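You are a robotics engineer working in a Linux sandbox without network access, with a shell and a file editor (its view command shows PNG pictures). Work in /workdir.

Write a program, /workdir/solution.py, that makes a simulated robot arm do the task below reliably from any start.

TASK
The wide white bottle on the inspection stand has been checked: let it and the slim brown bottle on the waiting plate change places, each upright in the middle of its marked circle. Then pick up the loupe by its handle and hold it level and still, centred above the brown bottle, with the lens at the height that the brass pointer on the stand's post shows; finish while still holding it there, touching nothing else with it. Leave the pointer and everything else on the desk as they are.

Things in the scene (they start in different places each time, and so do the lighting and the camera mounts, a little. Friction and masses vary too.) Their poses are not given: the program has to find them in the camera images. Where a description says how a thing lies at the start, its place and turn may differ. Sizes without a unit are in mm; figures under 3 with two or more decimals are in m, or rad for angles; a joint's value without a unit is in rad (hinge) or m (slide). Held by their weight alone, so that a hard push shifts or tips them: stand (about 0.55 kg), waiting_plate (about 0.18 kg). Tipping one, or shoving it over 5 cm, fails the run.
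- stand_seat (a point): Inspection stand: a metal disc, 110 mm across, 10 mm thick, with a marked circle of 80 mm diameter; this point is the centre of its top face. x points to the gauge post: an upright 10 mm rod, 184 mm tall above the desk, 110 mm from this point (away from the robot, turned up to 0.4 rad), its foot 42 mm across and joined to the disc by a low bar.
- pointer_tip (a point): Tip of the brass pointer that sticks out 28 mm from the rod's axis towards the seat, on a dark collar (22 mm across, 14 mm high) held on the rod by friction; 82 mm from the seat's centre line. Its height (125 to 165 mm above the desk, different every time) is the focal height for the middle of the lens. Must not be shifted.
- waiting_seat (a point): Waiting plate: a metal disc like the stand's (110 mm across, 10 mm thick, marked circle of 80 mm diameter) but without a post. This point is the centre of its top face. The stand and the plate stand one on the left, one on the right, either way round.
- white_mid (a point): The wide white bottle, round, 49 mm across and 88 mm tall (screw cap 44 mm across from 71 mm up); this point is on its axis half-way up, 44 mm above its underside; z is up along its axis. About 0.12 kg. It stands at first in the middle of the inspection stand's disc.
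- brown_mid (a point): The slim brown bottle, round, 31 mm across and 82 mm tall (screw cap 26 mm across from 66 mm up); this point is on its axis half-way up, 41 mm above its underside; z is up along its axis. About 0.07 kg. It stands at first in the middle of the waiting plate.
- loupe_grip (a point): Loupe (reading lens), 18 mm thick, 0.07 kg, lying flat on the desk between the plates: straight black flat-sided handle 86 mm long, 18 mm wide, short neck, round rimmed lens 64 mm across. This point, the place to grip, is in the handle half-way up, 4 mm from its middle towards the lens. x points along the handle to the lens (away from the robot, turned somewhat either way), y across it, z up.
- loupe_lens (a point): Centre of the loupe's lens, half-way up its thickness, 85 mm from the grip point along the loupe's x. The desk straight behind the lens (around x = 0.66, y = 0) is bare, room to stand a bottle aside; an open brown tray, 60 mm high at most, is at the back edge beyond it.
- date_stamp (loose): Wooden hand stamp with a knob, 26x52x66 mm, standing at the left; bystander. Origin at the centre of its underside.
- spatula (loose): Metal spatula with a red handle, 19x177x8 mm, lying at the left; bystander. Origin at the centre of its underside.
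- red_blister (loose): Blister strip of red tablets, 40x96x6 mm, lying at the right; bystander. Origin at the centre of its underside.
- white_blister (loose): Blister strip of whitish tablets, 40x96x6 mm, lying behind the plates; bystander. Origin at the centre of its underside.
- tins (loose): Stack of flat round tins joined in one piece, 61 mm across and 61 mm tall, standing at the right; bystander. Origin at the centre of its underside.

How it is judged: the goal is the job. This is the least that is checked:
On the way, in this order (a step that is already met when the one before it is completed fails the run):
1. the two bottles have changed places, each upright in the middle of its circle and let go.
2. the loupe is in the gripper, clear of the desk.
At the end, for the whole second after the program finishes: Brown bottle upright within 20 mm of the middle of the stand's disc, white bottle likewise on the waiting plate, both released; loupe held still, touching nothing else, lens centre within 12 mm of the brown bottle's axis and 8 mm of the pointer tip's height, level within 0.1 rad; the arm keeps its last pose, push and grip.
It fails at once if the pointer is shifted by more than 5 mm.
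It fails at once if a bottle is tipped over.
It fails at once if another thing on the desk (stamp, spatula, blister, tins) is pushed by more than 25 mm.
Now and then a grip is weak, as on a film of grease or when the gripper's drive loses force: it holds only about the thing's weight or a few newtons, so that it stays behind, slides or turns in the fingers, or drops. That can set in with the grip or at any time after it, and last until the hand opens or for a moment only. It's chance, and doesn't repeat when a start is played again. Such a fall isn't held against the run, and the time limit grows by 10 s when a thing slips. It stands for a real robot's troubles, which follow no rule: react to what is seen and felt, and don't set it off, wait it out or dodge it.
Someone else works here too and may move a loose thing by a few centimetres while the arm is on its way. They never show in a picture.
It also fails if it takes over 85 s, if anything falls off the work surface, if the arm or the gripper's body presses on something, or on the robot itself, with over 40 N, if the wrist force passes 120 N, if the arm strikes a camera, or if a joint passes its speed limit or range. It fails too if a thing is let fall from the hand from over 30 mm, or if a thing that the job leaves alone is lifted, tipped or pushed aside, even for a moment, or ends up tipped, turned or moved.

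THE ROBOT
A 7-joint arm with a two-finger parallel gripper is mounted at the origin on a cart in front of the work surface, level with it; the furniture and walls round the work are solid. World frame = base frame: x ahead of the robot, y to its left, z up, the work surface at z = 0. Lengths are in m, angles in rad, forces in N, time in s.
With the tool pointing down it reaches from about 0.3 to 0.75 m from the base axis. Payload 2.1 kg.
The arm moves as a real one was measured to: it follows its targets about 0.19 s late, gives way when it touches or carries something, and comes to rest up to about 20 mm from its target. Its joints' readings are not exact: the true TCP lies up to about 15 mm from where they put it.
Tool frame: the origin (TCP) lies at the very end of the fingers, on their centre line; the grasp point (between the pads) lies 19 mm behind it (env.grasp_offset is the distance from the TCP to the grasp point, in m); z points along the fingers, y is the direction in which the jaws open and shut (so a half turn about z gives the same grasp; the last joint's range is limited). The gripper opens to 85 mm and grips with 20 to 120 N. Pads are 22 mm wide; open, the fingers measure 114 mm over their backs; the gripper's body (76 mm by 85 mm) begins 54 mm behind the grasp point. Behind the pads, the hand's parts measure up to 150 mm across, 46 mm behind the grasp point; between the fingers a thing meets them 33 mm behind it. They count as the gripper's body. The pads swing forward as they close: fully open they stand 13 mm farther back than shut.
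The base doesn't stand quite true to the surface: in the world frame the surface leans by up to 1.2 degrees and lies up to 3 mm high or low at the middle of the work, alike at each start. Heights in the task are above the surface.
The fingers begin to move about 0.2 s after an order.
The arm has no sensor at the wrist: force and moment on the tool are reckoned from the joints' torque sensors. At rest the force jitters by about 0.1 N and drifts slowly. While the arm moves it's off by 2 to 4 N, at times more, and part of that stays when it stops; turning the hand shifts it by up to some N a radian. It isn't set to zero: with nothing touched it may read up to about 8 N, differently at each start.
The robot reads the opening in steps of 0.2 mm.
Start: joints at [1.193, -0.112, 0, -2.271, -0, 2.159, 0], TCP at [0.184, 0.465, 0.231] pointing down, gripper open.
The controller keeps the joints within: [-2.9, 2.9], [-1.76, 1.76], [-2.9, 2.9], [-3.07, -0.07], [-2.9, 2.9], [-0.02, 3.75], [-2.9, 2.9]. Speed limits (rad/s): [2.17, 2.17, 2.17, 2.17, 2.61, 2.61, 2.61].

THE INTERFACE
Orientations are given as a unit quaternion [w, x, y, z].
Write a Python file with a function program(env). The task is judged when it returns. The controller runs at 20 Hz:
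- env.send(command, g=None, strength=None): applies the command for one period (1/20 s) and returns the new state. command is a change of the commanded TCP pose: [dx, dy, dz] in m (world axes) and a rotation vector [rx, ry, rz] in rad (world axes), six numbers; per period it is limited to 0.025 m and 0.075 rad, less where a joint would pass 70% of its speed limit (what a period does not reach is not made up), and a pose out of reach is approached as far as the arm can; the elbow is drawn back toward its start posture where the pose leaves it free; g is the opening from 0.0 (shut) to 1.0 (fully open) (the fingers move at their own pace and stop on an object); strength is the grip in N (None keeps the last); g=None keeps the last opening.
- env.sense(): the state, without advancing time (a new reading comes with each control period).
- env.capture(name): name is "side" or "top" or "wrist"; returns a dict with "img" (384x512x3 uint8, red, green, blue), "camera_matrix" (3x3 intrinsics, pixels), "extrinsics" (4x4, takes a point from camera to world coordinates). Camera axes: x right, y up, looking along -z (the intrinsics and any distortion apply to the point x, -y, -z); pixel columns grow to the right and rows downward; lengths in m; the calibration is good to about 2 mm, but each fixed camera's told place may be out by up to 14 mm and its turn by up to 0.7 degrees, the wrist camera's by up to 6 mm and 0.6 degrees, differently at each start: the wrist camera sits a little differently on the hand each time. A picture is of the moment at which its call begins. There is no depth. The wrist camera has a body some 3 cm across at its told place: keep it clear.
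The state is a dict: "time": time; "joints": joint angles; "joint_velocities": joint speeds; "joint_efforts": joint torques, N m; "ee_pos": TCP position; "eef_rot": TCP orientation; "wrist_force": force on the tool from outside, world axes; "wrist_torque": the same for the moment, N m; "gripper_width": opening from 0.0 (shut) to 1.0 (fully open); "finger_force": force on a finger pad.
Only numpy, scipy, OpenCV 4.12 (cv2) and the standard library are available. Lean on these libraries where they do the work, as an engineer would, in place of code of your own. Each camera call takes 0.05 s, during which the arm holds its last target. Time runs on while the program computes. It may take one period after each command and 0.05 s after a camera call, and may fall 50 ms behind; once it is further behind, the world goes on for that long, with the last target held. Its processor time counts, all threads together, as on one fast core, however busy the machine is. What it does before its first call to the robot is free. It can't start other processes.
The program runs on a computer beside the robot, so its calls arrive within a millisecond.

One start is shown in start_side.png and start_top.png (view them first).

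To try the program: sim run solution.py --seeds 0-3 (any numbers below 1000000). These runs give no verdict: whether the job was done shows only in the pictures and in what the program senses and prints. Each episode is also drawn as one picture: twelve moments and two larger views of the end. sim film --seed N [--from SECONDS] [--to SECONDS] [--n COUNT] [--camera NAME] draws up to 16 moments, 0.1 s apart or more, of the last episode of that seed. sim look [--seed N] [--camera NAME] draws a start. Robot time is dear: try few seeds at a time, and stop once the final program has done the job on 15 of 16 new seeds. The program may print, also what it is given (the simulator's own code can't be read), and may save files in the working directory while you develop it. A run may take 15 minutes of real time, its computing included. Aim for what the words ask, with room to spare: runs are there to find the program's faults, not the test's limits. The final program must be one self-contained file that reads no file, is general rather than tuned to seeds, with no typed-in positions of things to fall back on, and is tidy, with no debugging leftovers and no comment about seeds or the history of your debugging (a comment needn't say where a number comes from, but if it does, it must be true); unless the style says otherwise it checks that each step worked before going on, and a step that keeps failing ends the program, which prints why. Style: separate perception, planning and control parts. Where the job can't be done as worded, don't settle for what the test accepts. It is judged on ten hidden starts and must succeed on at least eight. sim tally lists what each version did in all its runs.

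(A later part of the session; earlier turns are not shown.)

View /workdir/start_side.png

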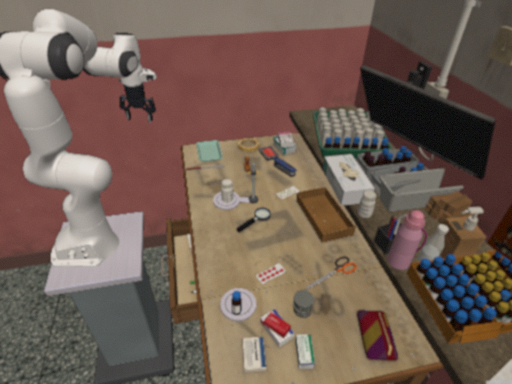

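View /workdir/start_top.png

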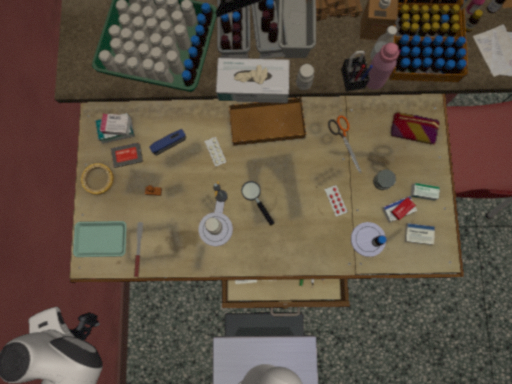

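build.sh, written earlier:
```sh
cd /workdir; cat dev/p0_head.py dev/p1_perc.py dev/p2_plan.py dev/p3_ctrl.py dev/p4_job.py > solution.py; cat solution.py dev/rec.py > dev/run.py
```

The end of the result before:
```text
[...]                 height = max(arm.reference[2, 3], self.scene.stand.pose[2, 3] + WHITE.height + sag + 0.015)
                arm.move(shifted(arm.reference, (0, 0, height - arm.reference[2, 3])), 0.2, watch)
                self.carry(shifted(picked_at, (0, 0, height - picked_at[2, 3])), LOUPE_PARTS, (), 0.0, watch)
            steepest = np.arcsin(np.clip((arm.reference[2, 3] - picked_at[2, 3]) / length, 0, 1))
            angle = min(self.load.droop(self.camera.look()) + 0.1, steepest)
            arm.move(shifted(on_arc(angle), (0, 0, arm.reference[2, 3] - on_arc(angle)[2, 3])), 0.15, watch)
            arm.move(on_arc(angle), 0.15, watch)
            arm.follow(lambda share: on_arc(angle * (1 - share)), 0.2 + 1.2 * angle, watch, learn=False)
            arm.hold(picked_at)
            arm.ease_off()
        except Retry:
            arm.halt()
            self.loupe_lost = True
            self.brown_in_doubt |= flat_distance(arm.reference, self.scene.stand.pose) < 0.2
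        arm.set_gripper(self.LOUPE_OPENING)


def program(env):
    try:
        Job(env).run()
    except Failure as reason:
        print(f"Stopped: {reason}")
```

```bash
cd /workdir && sh dev/build.sh; cat dev/p0_head.py dev/p1_perc.py
```

```bash
cd /workdir && cat dev/p2_plan.py dev/p3_ctrl.py
```

```bash
cd /workdir && cat dev/p4_job.py; sim tally
```

```text
"""Swap two bottles between their discs, then hold a loupe over the brown one at the pointer's height.

Perception  finds things roughly in the top picture, then fits their outlines in the wrist picture.
Planning    picks a parking place and routes that keep the hand clear of the post and the bottles.
Control     follows smooth references, trims the arm's sag and sets things down by touch.
Job         runs the steps, checks each one and repeats those that failed.

Poses are 4x4 matrices, in metres, in the world frame as the arm's own readings give it.
"""
from collections import deque
from dataclasses import dataclass
from functools import cached_property

import cv2
import numpy as np
from scipy.spatial.transform import Rotation

cv2.setNumThreads(1)

# ----------------------------------------------------------------------------------------------
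# Sizes of things
# ----------------------------------------------------------------------------------------------

DISC_RADIUS, DISC_THICKNESS, RING_RADIUS = 0.055, 0.010, 0.040
POST_OFFSET, POST_RADIUS, POST_TOP, FOOT_RADIUS = 0.110, 0.005, 0.174, 0.021  # from the seat
COLLAR_RADIUS, COLLAR_HEIGHT, POINTER_LENGTH = 0.011, 0.014, 0.028
POINTER_RANGE = (0.115, 0.155)  # above the seat
HANDLE_ENDS, LOUPE_HALF, LENS_OFFSET, LENS_RADIUS = (-0.047, 0.039), 0.009, 0.085, 0.032
MAX_OPENING, PAD_HALF_WIDTH = 0.085, 0.011


@dataclass(frozen=True)
class BottleShape:
    name: str
    radius: float
    shoulder: float  # where the straight part of the body ends
    cap_radius: float
    cap_start: float
    height: float


WHITE = BottleShape("white bottle", 0.0245, 0.058, 0.022, 0.071, 0.088)
BROWN = BottleShape("brown bottle", 0.0155, 0.050, 0.013, 0.066, 0.082)


class Failure(Exception):
    """A step could not be done; the message says why."""


# ----------------------------------------------------------------------------------------------
# Geometry
# ----------------------------------------------------------------------------------------------

def make_pose(position, rotvec=(0, 0, 0)):
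    pose = np.eye(4)
    pose[:3, :3] = cv2.Rodrigues(np.asarray(rotvec, float))[0]
    pose[:3, 3] = position
    return pose


def upright(position, yaw=0.0):
    return make_pose(position, (0, 0, yaw))


def hand_pose(position, yaw, tilt=0.0):
    """The tool pointing down with its x along `yaw`, its fingers tipped forward by `tilt`."""
    return upright(position, yaw) @ make_pose((0, 0, 0), (0, -tilt, 0)) @ np.diag([1.0, -1, -1, 1])


def shifted(pose, offset):
    return make_pose(offset) @ pose


def transform(pose, points):
    return np.asarray(points) @ pose[:3, :3].T + pose[:3, 3]


def yaw_of(pose):
    return np.arctan2(pose[1, 0], pose[0, 0])


def tilt_of(pose):
    return np.arccos(min(1.0, abs(pose[2, 2])))


def difference(goal, pose):
    """The shift and the turn (world axes) that take `pose` to `goal`, as six numbers."""
    turn = Rotation.from_matrix(goal[:3, :3] @ pose[:3, :3].T).as_rotvec()
    return np.r_[goal[:3, 3] - pose[:3, 3], turn]


def advanced(pose, change):
    """The inverse of `difference`: the pose shifted, and turned about its own origin."""
    result = make_pose(pose[:3, 3] + change[:3], change[3:])
    result[:3, :3] = result[:3, :3] @ pose[:3, :3]
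    return result


def flat_distance(a, b):
    return np.hypot(*(a[:2, 3] - b[:2, 3]))


def pad_setback(opening):
    """How far the swinging pads' ends stand behind the TCP at an opening."""
    return 0.013 * max(0.0, ((opening - 0.012) / (MAX_OPENING - 0.012))) ** 2


# ----------------------------------------------------------------------------------------------
# Perception: outlines
#
# An outline is a function of the eye's position in the thing's own frame. It returns one row per
# sample of the edges seen from there: the point, the edge's direction, and the kind of edge.
# Seen from the eye, a thing lies to the left of its edges' direction.
# ----------------------------------------------------------------------------------------------

ANY, DARK_INSIDE, BRIGHT_INSIDE, DARK_LINE = 0, 1, -1, 2
FACETED = 0.995  # round metal parts have flat facets, which makes them look this much smaller


def line_edge(start, end, kind, count):
    start, end = np.asarray(start, float), np.asarray(end, float)
    points = start + np.outer((np.arange(count) + 0.5) / count, end - start)
    direction = (end - start) / np.linalg.norm(end - start)
    return np.c_[points, np.tile(direction, (count, 1)), np.full(count, kind)]


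def arc_edge(centre, radius, kind, count, middle=0.0, half_span=np.pi):
    angle = middle + half_span * ((2 * np.arange(count) + 1) / count - 1)
    cos, sin, zero = np.cos(angle), np.sin(angle), np.zeros(count)
    return np.c_[centre + radius * np.c_[cos, sin, zero], -sin, cos, zero, np.full(count, kind)]


def cylinder_edges(eye, x, radius, bottom, top, kind, counts):
    """Silhouette of an upright cylinder at (x, 0); `counts` is for (base, each side, top)."""
    towards = np.arctan2(eye[1], eye[0] - x)
    half = np.arccos(min(1.0, radius / np.hypot(eye[0] - x, eye[1])))
    edges = [arc_edge((x, 0, top), radius, kind, counts[2], towards + np.pi, np.pi - half)]
    if half > 0.2:
        edges.append(arc_edge((x, 0, bottom), radius, kind, counts[0], towards, half))
        for angle, ends in ((towards + half, (bottom, top)), (towards - half, (top, bottom))):
            xy = x + radius * np.cos(angle), radius * np.sin(angle)
            edges.append(line_edge((*xy, ends[0]), (*xy, ends[1]), kind, counts[1]))
    return np.vstack(edges)


def not_behind(edges, eye, x, radius, bottom, top):
    """The samples that an upright cylinder at (x, 0) does not hide."""
    points, ray = edges[:, :3], eye - edges[:, :3]
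    offset = points[:, :2] - (x, 0)
    nearest = -np.sum(offset * ray[:, :2], 1) / np.sum(ray[:, :2] ** 2, 1)
    along = np.clip(nearest, np.maximum(0, (bottom - points[:, 2]) / ray[:, 2]), (top - points[:, 2]) / ray[:, 2])
    miss = np.linalg.norm(offset + along[:, None] * ray[:, :2], axis=1)
    return edges[(miss > radius) | (points[:, 2] >= top)]


def disc_outline(eye):
    """Origin at the centre of the top face."""
    return np.vstack([arc_edge((0, 0, 0), FACETED * DISC_RADIUS, BRIGHT_INSIDE, 60),
                      arc_edge((0, 0, 0), FACETED * RING_RADIUS, DARK_LINE, 48)])


def rim_outline(eye):
    """A disc's edge alone, densely sampled, for when little of it shows past the hand."""
    return arc_edge((0, 0, 0), FACETED * DISC_RADIUS, BRIGHT_INSIDE, 200)


def stand_outline(eye):
    """Origin at the seat, x towards the post."""
    rod = cylinder_edges(eye, POST_OFFSET, POST_RADIUS, 0.02, POST_TOP, ANY, (0, 24, 10))
    foot = cylinder_edges(eye, POST_OFFSET, FOOT_RADIUS, -DISC_THICKNESS, 0.002, DARK_INSIDE, (0, 2, 14))
    return np.vstack([disc_outline(eye), rod, foot])


def pointer_outline(eye):
    """Origin on the post's axis at the pointer's height, x as for the stand."""
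    half = COLLAR_HEIGHT / 2
    collar = cylinder_edges(eye, 0, COLLAR_RADIUS, -half, half, ANY, (14, 6, 14))
    rim = arc_edge((0, 0, half), COLLAR_RADIUS, BRIGHT_INSIDE, 14, np.arctan2(eye[1], eye[0]), 1.3)
    return np.vstack([not_behind(collar, eye, 0, POST_RADIUS + 0.001, half, 0.05), rim])


def bottle_outline(shape):
    """Origin at the centre of the underside."""
    def outline(eye):
        heel, top, radius = 0.004, shape.height - 0.0007, shape.cap_radius - 0.0007  # rounded corners
        body = cylinder_edges(eye, 0, shape.radius, heel, shape.shoulder, ANY, (24, 12, 0))
        cap = cylinder_edges(eye, 0, radius, shape.cap_start + 0.001, top, ANY, (16, 3, 28))
        return np.vstack([not_behind(body, eye, 0, radius, shape.cap_start, top), cap])
    return outline


def handle_outline(eye):
    """Origin at the loupe's grip point, x towards the lens."""
    rounding = 0.003

    def grazing(eye_along, face, side):
        """Where a ray from the eye grazes the rounded face that looks towards `side`."""
        level = LOUPE_HALF - rounding
        centre = np.array([face - side * rounding, -level if side * (eye_along - face) > 0 else level])
        ray = np.array([eye_along, eye[2]]) - centre
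        return centre + side * rounding * np.array([ray[1], -ray[0]]) / np.linalg.norm(ray)

    back, front = HANDLE_ENDS[0] + 0.004, HANDLE_ENDS[1] - 0.004
    left, right = grazing(eye[1], LOUPE_HALF, 1), grazing(eye[1], -LOUPE_HALF, -1)
    x, z = grazing(eye[0], HANDLE_ENDS[0], -1)
    neck = HANDLE_ENDS[1] - 0.001
    return np.vstack([line_edge((front, *left), (back, *left), DARK_INSIDE, 24),
                      line_edge((back, *right), (front, *right), DARK_INSIDE, 24),
                      line_edge((x, 0.005, z), (x, -0.005, z), DARK_INSIDE, 10),
                      line_edge((neck, -0.005, 0.008), (neck, 0.005, 0.008), DARK_INSIDE, 10)])


def loupe_outline(eye):
    rim = cylinder_edges(eye, LENS_OFFSET, FACETED * LENS_RADIUS, 0.001 - LOUPE_HALF, LOUPE_HALF,
                         DARK_INSIDE, (20, 1, 24))
    beside_neck = (np.abs(rim[:, 1]) > 0.008) | (rim[:, 0] > LENS_OFFSET)
    return np.vstack([handle_outline(eye), rim[beside_neck]])


def open_pads_outline(eye):
    """The ends of the fully open pads as the wrist camera sees them, in the tool frame."""
    near, end, edges = -0.0095, -0.0163, []
    for side in (1, -1):
        y = side * MAX_OPENING / 2
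        strokes = [[(near, y + side * 0.007, end), (near, y + side * 0.001, end)],
                   [(near + 0.002, y, end), (near + 0.016, y, end)]]
        edges += [line_edge(*stroke[::-side], DARK_INSIDE, 12) for stroke in strokes]
    return np.vstack(edges)


# ----------------------------------------------------------------------------------------------
# Perception: fitting an outline to a picture
# ----------------------------------------------------------------------------------------------

@dataclass
class Fit:
    pose: np.ndarray
    quality: float  # share of the visible samples that lie on an edge in the picture


class View:
    """One picture, with the pose of its camera and the regions in it that are known to be hidden."""

    def __init__(self, shot, camera, hand=None):
        self.image = shot["img"]
        self.intrinsics = shot["camera_matrix"]
        self.camera, self.hand = camera, hand
        self.hidden = np.zeros(self.image.shape[:2], np.uint8)

    def project(self, points):
        local = (np.asarray(points) - self.camera[:3, 3]) @ self.camera[:3, :3]
        k = self.intrinsics
        return local[..., :2] / -local[..., 2:] * (k[0, 0], -k[1, 1]) + k[:2, 2]

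    def hide(self, points):
        """Ignore from now on what lies behind the convex hull of these points."""
        cv2.fillConvexPoly(self.hidden, cv2.convexHull(np.int32(np.round(self.project(points)))), 1)

    def sees(self, pixels):
        height, width = self.hidden.shape
        inside = np.all((pixels > 3) & (pixels < (width - 4, height - 4)), axis=-1)
        inside[inside] = self.hidden[tuple(np.int32(pixels[inside]).T[::-1])] == 0
        return inside

    @cached_property
    def smooth(self):
        return cv2.GaussianBlur(np.float32(self.image), (5, 5), 0.7)

    @cached_property
    def edge_field(self):
        """Edge directions as doubled angles, evened out in strength and spread over a few pixels."""
        grey = self.smooth @ np.float32([0.2, 0.3, 0.5])
        gx, gy = (cv2.Sobel(grey, cv2.CV_32F, *order, scale=1 / 8) for order in ((1, 0), (0, 1)))
        weight = (self.hidden == 0) / (gx * gx + gy * gy + 16)
        return cv2.GaussianBlur(np.dstack([(gx * gx - gy * gy) * weight, 2 * gx * gy * weight]), (0, 0), 2.0)

    def samples(self, outline, pose):
        """World points, pixels, outward normals in the picture and kinds of an outline's samples."""
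        edges = outline(transform(np.linalg.inv(pose), self.camera[:3, 3]))
        points = transform(pose, edges[:, :3])
        pixels = self.project(points)
        along = self.project(points + 1e-4 * edges[:, 3:6] @ pose[:3, :3].T) - pixels
        normals = along[:, ::-1] * (-1, 1) / np.linalg.norm(along, axis=1, keepdims=True)
        return points, pixels, normals, edges[:, 6]

    def edge_offsets(self, pixels, normals, kinds, reach):
        """Distance along each normal to the likeliest edge of its kind; NaN where there is none."""
        steps = np.arange(-reach - 1.5, reach + 1.6, 0.5)
        grid = np.float32(pixels[:, None] + steps[:, None] * normals[:, None])
        colour = cv2.remap(self.smooth, grid, None, cv2.INTER_LINEAR, borderMode=cv2.BORDER_REPLICATE)
        grey = colour @ np.float32([0.2, 0.3, 0.5])
        kinds = kinds[:, None]
        response = np.select(
            [kinds == ANY, kinds == DARK_LINE],
            [np.sqrt(np.mean((colour[:, 3:-1] - colour[:, 1:-3]) ** 2, axis=2)),
             grey[:, 4:] + grey[:, :-4] - 2 * grey[:, 2:-2]],
            kinds * (grey[:, 3:-1] - grey[:, 1:-3]))
        before, middle, after = response[:, :-2], response[:, 1:-1], response[:, 2:]
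        steps = steps[3:-3]
        peak = (middle > 3.0) & (middle >= before) & (middle > after)
        score = peak * middle / (np.abs(middle) + 10) * np.exp(-0.5 * (steps / reach) ** 2)
        best = np.arange(len(pixels)), np.argmax(score, axis=1)
        bend = np.minimum(before[best] + after[best] - 2 * middle[best], -1e-6)
        return np.where(peak[best], steps[best[1]] + 0.25 * (before[best] - after[best]) / bend, np.nan)

    def fit(self, outline, pose, freedom, reaches=(6, 3, 2)):
        """Robust fit of a pose; `freedom` is its expected error along and about its own axes."""
        freedom, total, quality = np.asarray(freedom, float), np.zeros(6), 0.0
        for reach in reaches:
            points, pixels, normals, kinds = self.samples(outline, pose)
            seen = self.sees(pixels)
            if seen.sum() < 16:
                return Fit(pose, 0.0)
            offsets = self.edge_offsets(pixels[seen], normals[seen], kinds[seen], reach)
            found = np.flatnonzero(seen)[np.isfinite(offsets)]
            offsets = offsets[np.isfinite(offsets)]
            axes = pose[:3, :3].T[:, None]
            motions = np.concatenate([np.broadcast_to(axes, (3, len(found), 3)),
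                                      np.cross(axes, points[found] - pose[:3, 3])])
            flow = (self.project(points[found] + 1e-5 * motions) - pixels[found]) / 1e-5
            jacobian = np.sum(flow * normals[found], axis=2).T * freedom
            step = np.zeros(6)
            for scale in np.linspace(reach, reach / 4, 5):
                weighted = jacobian.T / (1 + ((offsets - jacobian @ step) / scale) ** 2) ** 2
                step = np.linalg.solve(weighted @ jacobian + np.eye(6), weighted @ offsets - total)
            total += step
            pose = pose @ make_pose((step * freedom)[:3], (step * freedom)[3:])
            quality = np.sum(np.abs(offsets - jacobian @ step) < 1.0) / seen.sum()
        return Fit(pose, quality)
< truncated lines 330-366 >
...cs"])
        self.xy = self.ORIGIN + self.CELL * np.indices(self.SHAPE).transpose(1, 2, 0)
        pixels = view.project(np.dstack([self.xy, np.full(self.SHAPE, DISC_THICKNESS)]))
        plan = np.log(cv2.remap(np.float32(view.image), np.float32(pixels), None, cv2.INTER_LINEAR) + 10)
        self.plan = plan - np.median(plan, axis=(0, 1))
        self.red, self.green, self.blue = cv2.split(self.plan)
        self.grey = self.plan.mean(axis=2)

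    @classmethod
    def sample(cls, image, xy):
        """Values of a plan-sized image at a 2-D array of points."""
        cells = np.float32((xy - cls.ORIGIN)[..., ::-1] / cls.CELL)
        return cv2.remap(image, cells, None, cv2.INTER_LINEAR, borderMode=cv2.BORDER_REPLICATE)

    def round_contrast(self, image, bright, dark):
        """Per cell and sector, sorted: the mean over one band of radii less that over another."""
        x, y = self.CELL * (np.indices((37, 37)) - 18)
        radius, sector = np.hypot(x, y), np.floor(np.arctan2(y, x) / (np.pi / 3)) % 6
        contrasts = []
        for k in range(6):
            plus, minus = ((radius > low) & (radius < high) & (sector == k) for low, high in (bright, dark))
            contrasts.append(cv2.filter2D(image, -1, np.float32(plus / plus.sum() - minus / minus.sum())))
        return np.sort(contrasts, axis=0)

    def peaks(self, score, count, apart):
        for _ in range(count):
            cell = np.unravel_index(np.argmax(score), self.SHAPE)
            yield score[cell], self.xy[cell]
            cv2.circle(score, (int(cell[1]), int(cell[0])), int(apart / self.CELL), -1e3, -1)

    def discs(self):
        """Rough poses of the stand and of the waiting plate."""
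        score = self.round_contrast(self.blue, (0.030, 0.052), (0.059, 0.068))[:3].mean(axis=0)
        yaws = np.linspace(-0.7, 0.7, 57)
        along = np.c_[np.cos(yaws), np.sin(yaws)][None]
        found = []
        for strength, centre in self.peaks(score, 2, 2 * DISC_RADIUS):
            if strength < 0.12:
                raise Failure("the top camera does not show two discs")
            bar = self.sample(cv2.blur(self.blue, (3, 3)), centre + 0.072 * along)[0]
            foot = self.sample(cv2.blur(self.red, (7, 7)), centre + POST_OFFSET * along)[0]
            post = np.minimum(bar, -foot) + 0.2 * (bar - foot)  # a bright bar leads to a dark foot
            found.append((post.max(), upright((*centre, DISC_THICKNESS), yaws[np.argmax(post)])))
        (_, plate), (_, stand) = sorted(found, key=lambda entry: entry[0])
        return stand, upright(plate[:3, 3])

    def loupe(self):
        """Rough pose of the loupe: a bright lens in a dark rim, with a dark handle leading to it."""
        lenses = self.round_contrast(self.grey, (0.008, 0.023), (0.027, 0.034))[:3].mean(axis=0)
        yaws = np.linspace(-np.pi, np.pi, 126)
        along, across = np.c_[np.cos(yaws), np.sin(yaws)][:, None], np.c_[-np.sin(yaws), np.cos(yaws)][:, None]
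        stations = np.linspace(HANDLE_ENDS[0] + 0.006, HANDLE_ENDS[1] - 0.006, 12)[:, None] - LENS_OFFSET
        found = []
        for lens, centre in self.peaks(lenses, 10, LENS_RADIUS):
            left, middle, right = (self.sample(self.grey, centre + stations * along + side * across)
                                   for side in (0.018, 0, -0.018))
            handle = np.sort(np.minimum(np.minimum(left, right), 0) - middle, axis=1)[:, :8].mean(axis=1)
            found.append((min(lens, handle.max()), upright((*centre, LOUPE_HALF), yaws[np.argmax(handle)])))
        strength, lens_pose = max(found, key=lambda entry: entry[0])
        if strength < 0.15:
            raise Failure("the top camera does not show the loupe")
        return lens_pose @ make_pose((-LENS_OFFSET, 0, 0))

    def bare_desk(self):
        """The largest patch that has the desk's colour; stains and joints in the wood pass as desk."""
        surroundings = cv2.medianBlur(np.uint8(np.clip(128 + 100 * self.grey, 0, 255)), 51) / 100 - 1.28
        blueness = self.blue - self.green
        odd = ((np.abs(self.red - self.green) > 0.10) | (blueness > 0.17) | (blueness < -0.15)
               | (self.grey < -0.42) | (self.grey > surroundings + 0.22))
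        odd = cv2.morphologyEx(np.uint8(odd), cv2.MORPH_OPEN, np.ones((2, 2)))
        odd = cv2.morphologyEx(odd, cv2.MORPH_CLOSE, np.ones((5, 5)))
        _, labels, stats, _ = cv2.connectedComponentsWithStats(1 - odd, connectivity=4)
        return labels == 1 + np.argmax(stats[1:, cv2.CC_STAT_AREA])


# ----------------------------------------------------------------------------------------------
# Perception: the wrist camera and the scene
# ----------------------------------------------------------------------------------------------

class WristCamera:
    def __init__(self, env, arm):
        self.env, self.arm = env, arm
        self.told_mount = np.linalg.inv(arm.pose) @ env.capture("wrist")["extrinsics"]
        self.mount = self.told_mount

    @staticmethod
    def finger_parts(opening):
        """Corners of one side's pad, finger, links and palm as far as they block the view."""
        half, end = opening / 2, -pad_setback(opening) - 0.002
        pad = [(x, half + y, end - z) for x in (-0.0105, 0.011) for y in (0, 0.0105) for z in (0, 0.036)]
        finger = [(x, half + y, end - z) for x in (-0.007, 0.008) for y, z in ((0, 0), (0.018, 0.002), (0.02, 0.036))]
        links = [(-0.012, half + 0.01, end - 0.034), (-0.012, half + 0.035, end - 0.034), (-0.012, 0.085, -0.056),
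                 (0.05, 0.09, -0.06), (0.05, half, end - 0.03), (0.012, half, end - 0.03)]
        palm = [(x, y, -0.056) for x in (0.0065, 0.04) for y in (0, 0.04)]
        return pad, finger, links, palm

    def look(self, hide_fingers=True):
        """A view, with the tool's pose at that moment as its `hand`."""
        shot = self.env.capture("wrist")
        hand = shot["extrinsics"] @ np.linalg.inv(self.told_mount)
        view = View(shot, hand @ self.mount, hand)
        if hide_fingers:
            for part in self.finger_parts(self.arm.opening):
                for side in (1, -1):
                    view.hide(transform(hand, np.multiply(part, (1, side, 1))))
        return view

    def calibrate(self):
        """Correct the mount so that the open pads appear where they are; returns whether it worked."""
        view = self.look(hide_fingers=False)
        steps = np.linspace(-0.009, 0.009, 13)
        shifts = np.stack(np.meshgrid(steps, steps, steps), axis=-1).reshape(-1, 3)
        fit = view.search(open_pads_outline, [view.hand], shifts, (0.005, 0.005, 0.005, 0, 0, 0.006))
        if fit.quality > 0.7:
            self.mount = np.linalg.inv(fit.pose) @ view.camera
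        return fit.quality > 0.7


@dataclass(eq=False)
class Thing:
    name: str
    outline: object
    pose: np.ndarray
    shape: BottleShape = None


class Scene:
    """Where things are believed to be, and the measurements that keep that up to date."""

    SEEN = 0.55  # least quality of a fit that is believed
    GLIMPSED = 0.45  # the same for things that are usually partly hidden

    def __init__(self, overview):
        stand, plate = overview.discs()
        self.stand = Thing("stand", disc_outline, stand)
        self.plate = Thing("waiting plate", disc_outline, plate)
        self.white = Thing(WHITE.name, bottle_outline(WHITE), stand, WHITE)
        self.brown = Thing(BROWN.name, bottle_outline(BROWN), plate, BROWN)
        self.loupe = Thing("loupe", loupe_outline, overview.loupe())
        self.lean = np.eye(4)  # of the desk, as the wrist camera sees it
        self.pointer_height = None  # above the seat

    def level(self, position, yaw=0.0):
        return make_pose(position) @ self.lean @ upright((0, 0, 0), yaw)

    def footing(self, bottle):
        """Where a bottle stands, judged by its middle: the outline's slight tilt is not trusted."""
        half = bottle.shape.height / 2
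        return transform(bottle.pose, (0, 0, half)) - half * self.lean[:3, 2]

    def miss(self, bottle, place):
        return np.linalg.norm(self.footing(bottle)[:2] - place.pose[:2, 3])

    def seat(self):
        return self.level(self.stand.pose[:3, 3], yaw_of(self.stand.pose))

    def brown_axis(self):
        """Where the brown bottle stands, as x and y from the stand's seat."""
        return transform(np.linalg.inv(self.seat()), self.footing(self.brown))[:2]

    def focal_pose(self, xy):
        """A level lens at the pointer's height, over a point given from the stand's seat."""
        return self.seat() @ make_pose((*xy, self.pointer_height))

    def desk_height(self, xy):
        """The leaning plane under the stand, bent to pass under the plate too."""
        stand, plate, normal = self.stand.pose[:3, 3], self.plate.pose[:3, 3], self.lean[:3, 2]
        span = (plate - stand)[:2]
        slope = -normal[:2] + span * (normal @ (plate - stand)) / (span @ span)
        return stand[2] - DISC_THICKNESS + (xy - stand[:2]) @ slope

    def surface_height(self, xy):
        height = self.desk_height(xy)
        for disc in (self.stand, self.plate):
            on_disc = np.linalg.norm(xy - disc.pose[:2, 3], axis=-1) < DISC_RADIUS
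            height = np.where(on_disc, disc.pose[2, 3], height)
        return height

    def obstacles(self, bottles):
        """Rows of x, y, radius and top for the post, the pointer and bottles given as (shape, pose)."""
        post = [(POST_OFFSET, 0, POST_TOP), (POST_OFFSET - POINTER_LENGTH, 0, POINTER_RANGE[1])]
        rows = [(x, y, radius, z) for (x, y, z), radius in zip(transform(self.stand.pose, post), (COLLAR_RADIUS, 0))]
        return np.array(rows + [(*pose[:2, 3], shape.radius, pose[2, 3] + shape.height) for shape, pose in bottles])

    def accept(self, thing, fit, least=SEEN):
        if fit.quality >= least:
            thing.pose = fit.pose
        return fit.quality >= least

    def see_disc(self, view, disc, radius=0.05, sink=0.01):
        guess = self.level(disc.pose[:3, 3], yaw_of(disc.pose))
        fit = view.search(disc_outline, [guess], flat_shifts(radius), (0.02, 0.02, sink, 0, 0, 0))
        return self.accept(disc, fit, self.GLIMPSED)

    def see_rim(self, view, disc):
        """Refine a disc's place from the parts of its edge that show past the hand."""
        fit = view.fit(rim_outline, disc.pose, (0.005, 0.005, 0.002, 0, 0, 0), (10, 6, 3, 2))
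        return self.accept(disc, fit, 0.7)

    def see_post(self, view):
        """From a view of the whole stand: its turn, the desk's lean and the pointer's height."""
        if not self.see_disc(view, self.stand):
            return False
        turns = [self.stand.pose @ upright((0, 0, 0), yaw) for yaw in np.linspace(-0.2, 0.2, 21)]
        stand = view.search(stand_outline, turns, np.zeros((1, 3)), (0.005, 0.005, 0.005, 0.02, 0.02, 0.1), 1)
        stand = view.fit(stand_outline, stand.pose, (0.005, 0.005, 0.005, 0.02, 0.02, 0.1))
        heights = np.arange(POINTER_RANGE[0] - 0.006, POINTER_RANGE[1] + 0.006, 0.001)
        pointer = view.search(pointer_outline, [stand.pose @ make_pose((POST_OFFSET, 0, 0))],
                              np.outer(heights, stand.pose[:3, 2]), (0.0005, 0.0005, 0.01, 0, 0, 0))
        brass = view.project(transform(pointer.pose, [(-x, 0, 0) for x in (0.014, 0.016, 0.018, 0.020)]))
        red, _, blue = cv2.remap(view.smooth, np.float32(brass[None]), None, cv2.INTER_LINEAR)[0].mean(axis=0)
        if stand.quality < self.SEEN or pointer.quality < self.GLIMPSED or red < 1.6 * blue:
            return False
        self.stand.pose = stand.pose
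        self.lean = make_pose((0, 0, 0), np.cross((0, 0, 1), stand.pose[:3, 2]))
        self.pointer_height = (np.linalg.inv(stand.pose) @ pointer.pose)[2, 3]
        return True

    def see_bottle(self, view, bottle, radius=0.06):
        """Find a bottle that stands upright, on a disc or on the desk, near where it was."""
        for disc in (self.stand, self.plate):
            if flat_distance(disc.pose, bottle.pose) < DISC_RADIUS:
                self.see_disc(view, disc)
        shifts = flat_shifts(radius, 0.003)
        shifts[:, 2] = self.surface_height(bottle.pose[:2, 3] + shifts[:, :2]) - bottle.pose[2, 3]
        freedom = (0.02, 0.02, 0.001, 0.04, 0.04, 0)
        fits = [view.search(bottle.outline, [self.level(bottle.pose[:3, 3])], shifts, freedom)]
        # The bottles' caps sit a little askew, so try leaning each way about the base and about the top.
        for pivot in (0, bottle.shape.height):
            point = transform(fits[0].pose, (0, 0, pivot))
            for lean in ((0.05, 0, 0), (-0.05, 0, 0), (0, 0.05, 0), (0, -0.05, 0)):
                guess = self.level(point) @ make_pose((0, 0, 0), lean) @ make_pose((0, 0, -pivot))
                if max(fit.quality for fit in fits) < 0.9:
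                    fits.append(view.fit(bottle.outline, guess, freedom))
        return self.accept(bottle, max(fits, key=lambda fit: fit.quality))

    def see_loupe(self, view, radius=0.06, turn=0.6):
        xy = self.loupe.pose[:2, 3]
        position = (*xy, self.desk_height(xy) + LOUPE_HALF)
        guesses = [self.level(position, yaw_of(self.loupe.pose) + yaw) for yaw in np.arange(-turn, turn + 0.01, 0.1)]
        fit = view.search(loupe_outline, guesses, flat_shifts(radius), (0.02, 0.02, 0.005, 0.01, 0.02, 0.1))
        return self.accept(self.loupe, fit)


class Load:
    """A gripped thing's pose in the tool frame, watched for slipping."""

    def __init__(self, view, thing, outline, nudge, slip, tolerance):
        """`nudge` and `slip` are its freedoms as the fingers close and afterwards; `tolerance` is in pixels."""
        self.outline, self.freedom, self.tolerance = outline, slip, tolerance
        fit = view.fit(outline, thing.pose, nudge, (8, 6, 3, 2))
        self.gripped = self.in_hand = np.linalg.inv(view.hand) @ fit.pose
        self.least_quality = 0.7 * fit.quality

    def droop(self, view):
        """By how much a loupe has turned nose down; it counts as hanging when its handle is not found."""
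        gripped = view.hand @ self.gripped
        guesses = [gripped @ make_pose((0, 0, 0), (0, pitch, 0)) for pitch in np.arange(0, 0.85, 0.1)]
        fit = view.search(self.outline, guesses, flat_shifts(0.008, 0.002), (0.005, 0.002, 0.002, 0, 0.05, 0.02))
        return abs(np.arcsin(fit.pose[2, 0] - gripped[2, 0])) if fit.quality > 0.7 else 1.2

    def has_slipped(self, view):
        expected = view.hand @ self.gripped
        fit = view.fit(self.outline, expected, self.freedom, (8, 4, 2))
        if fit.quality < self.least_quality:
            return True
        self.in_hand = np.linalg.inv(view.hand) @ fit.pose
        points, pixels, normals, _ = view.samples(self.outline, expected)
        moved = view.project(transform(fit.pose @ np.linalg.inv(expected), points))
        return np.abs(np.sum((moved - pixels) * normals, axis=1))[view.sees(pixels)].max() > self.tolerance
```

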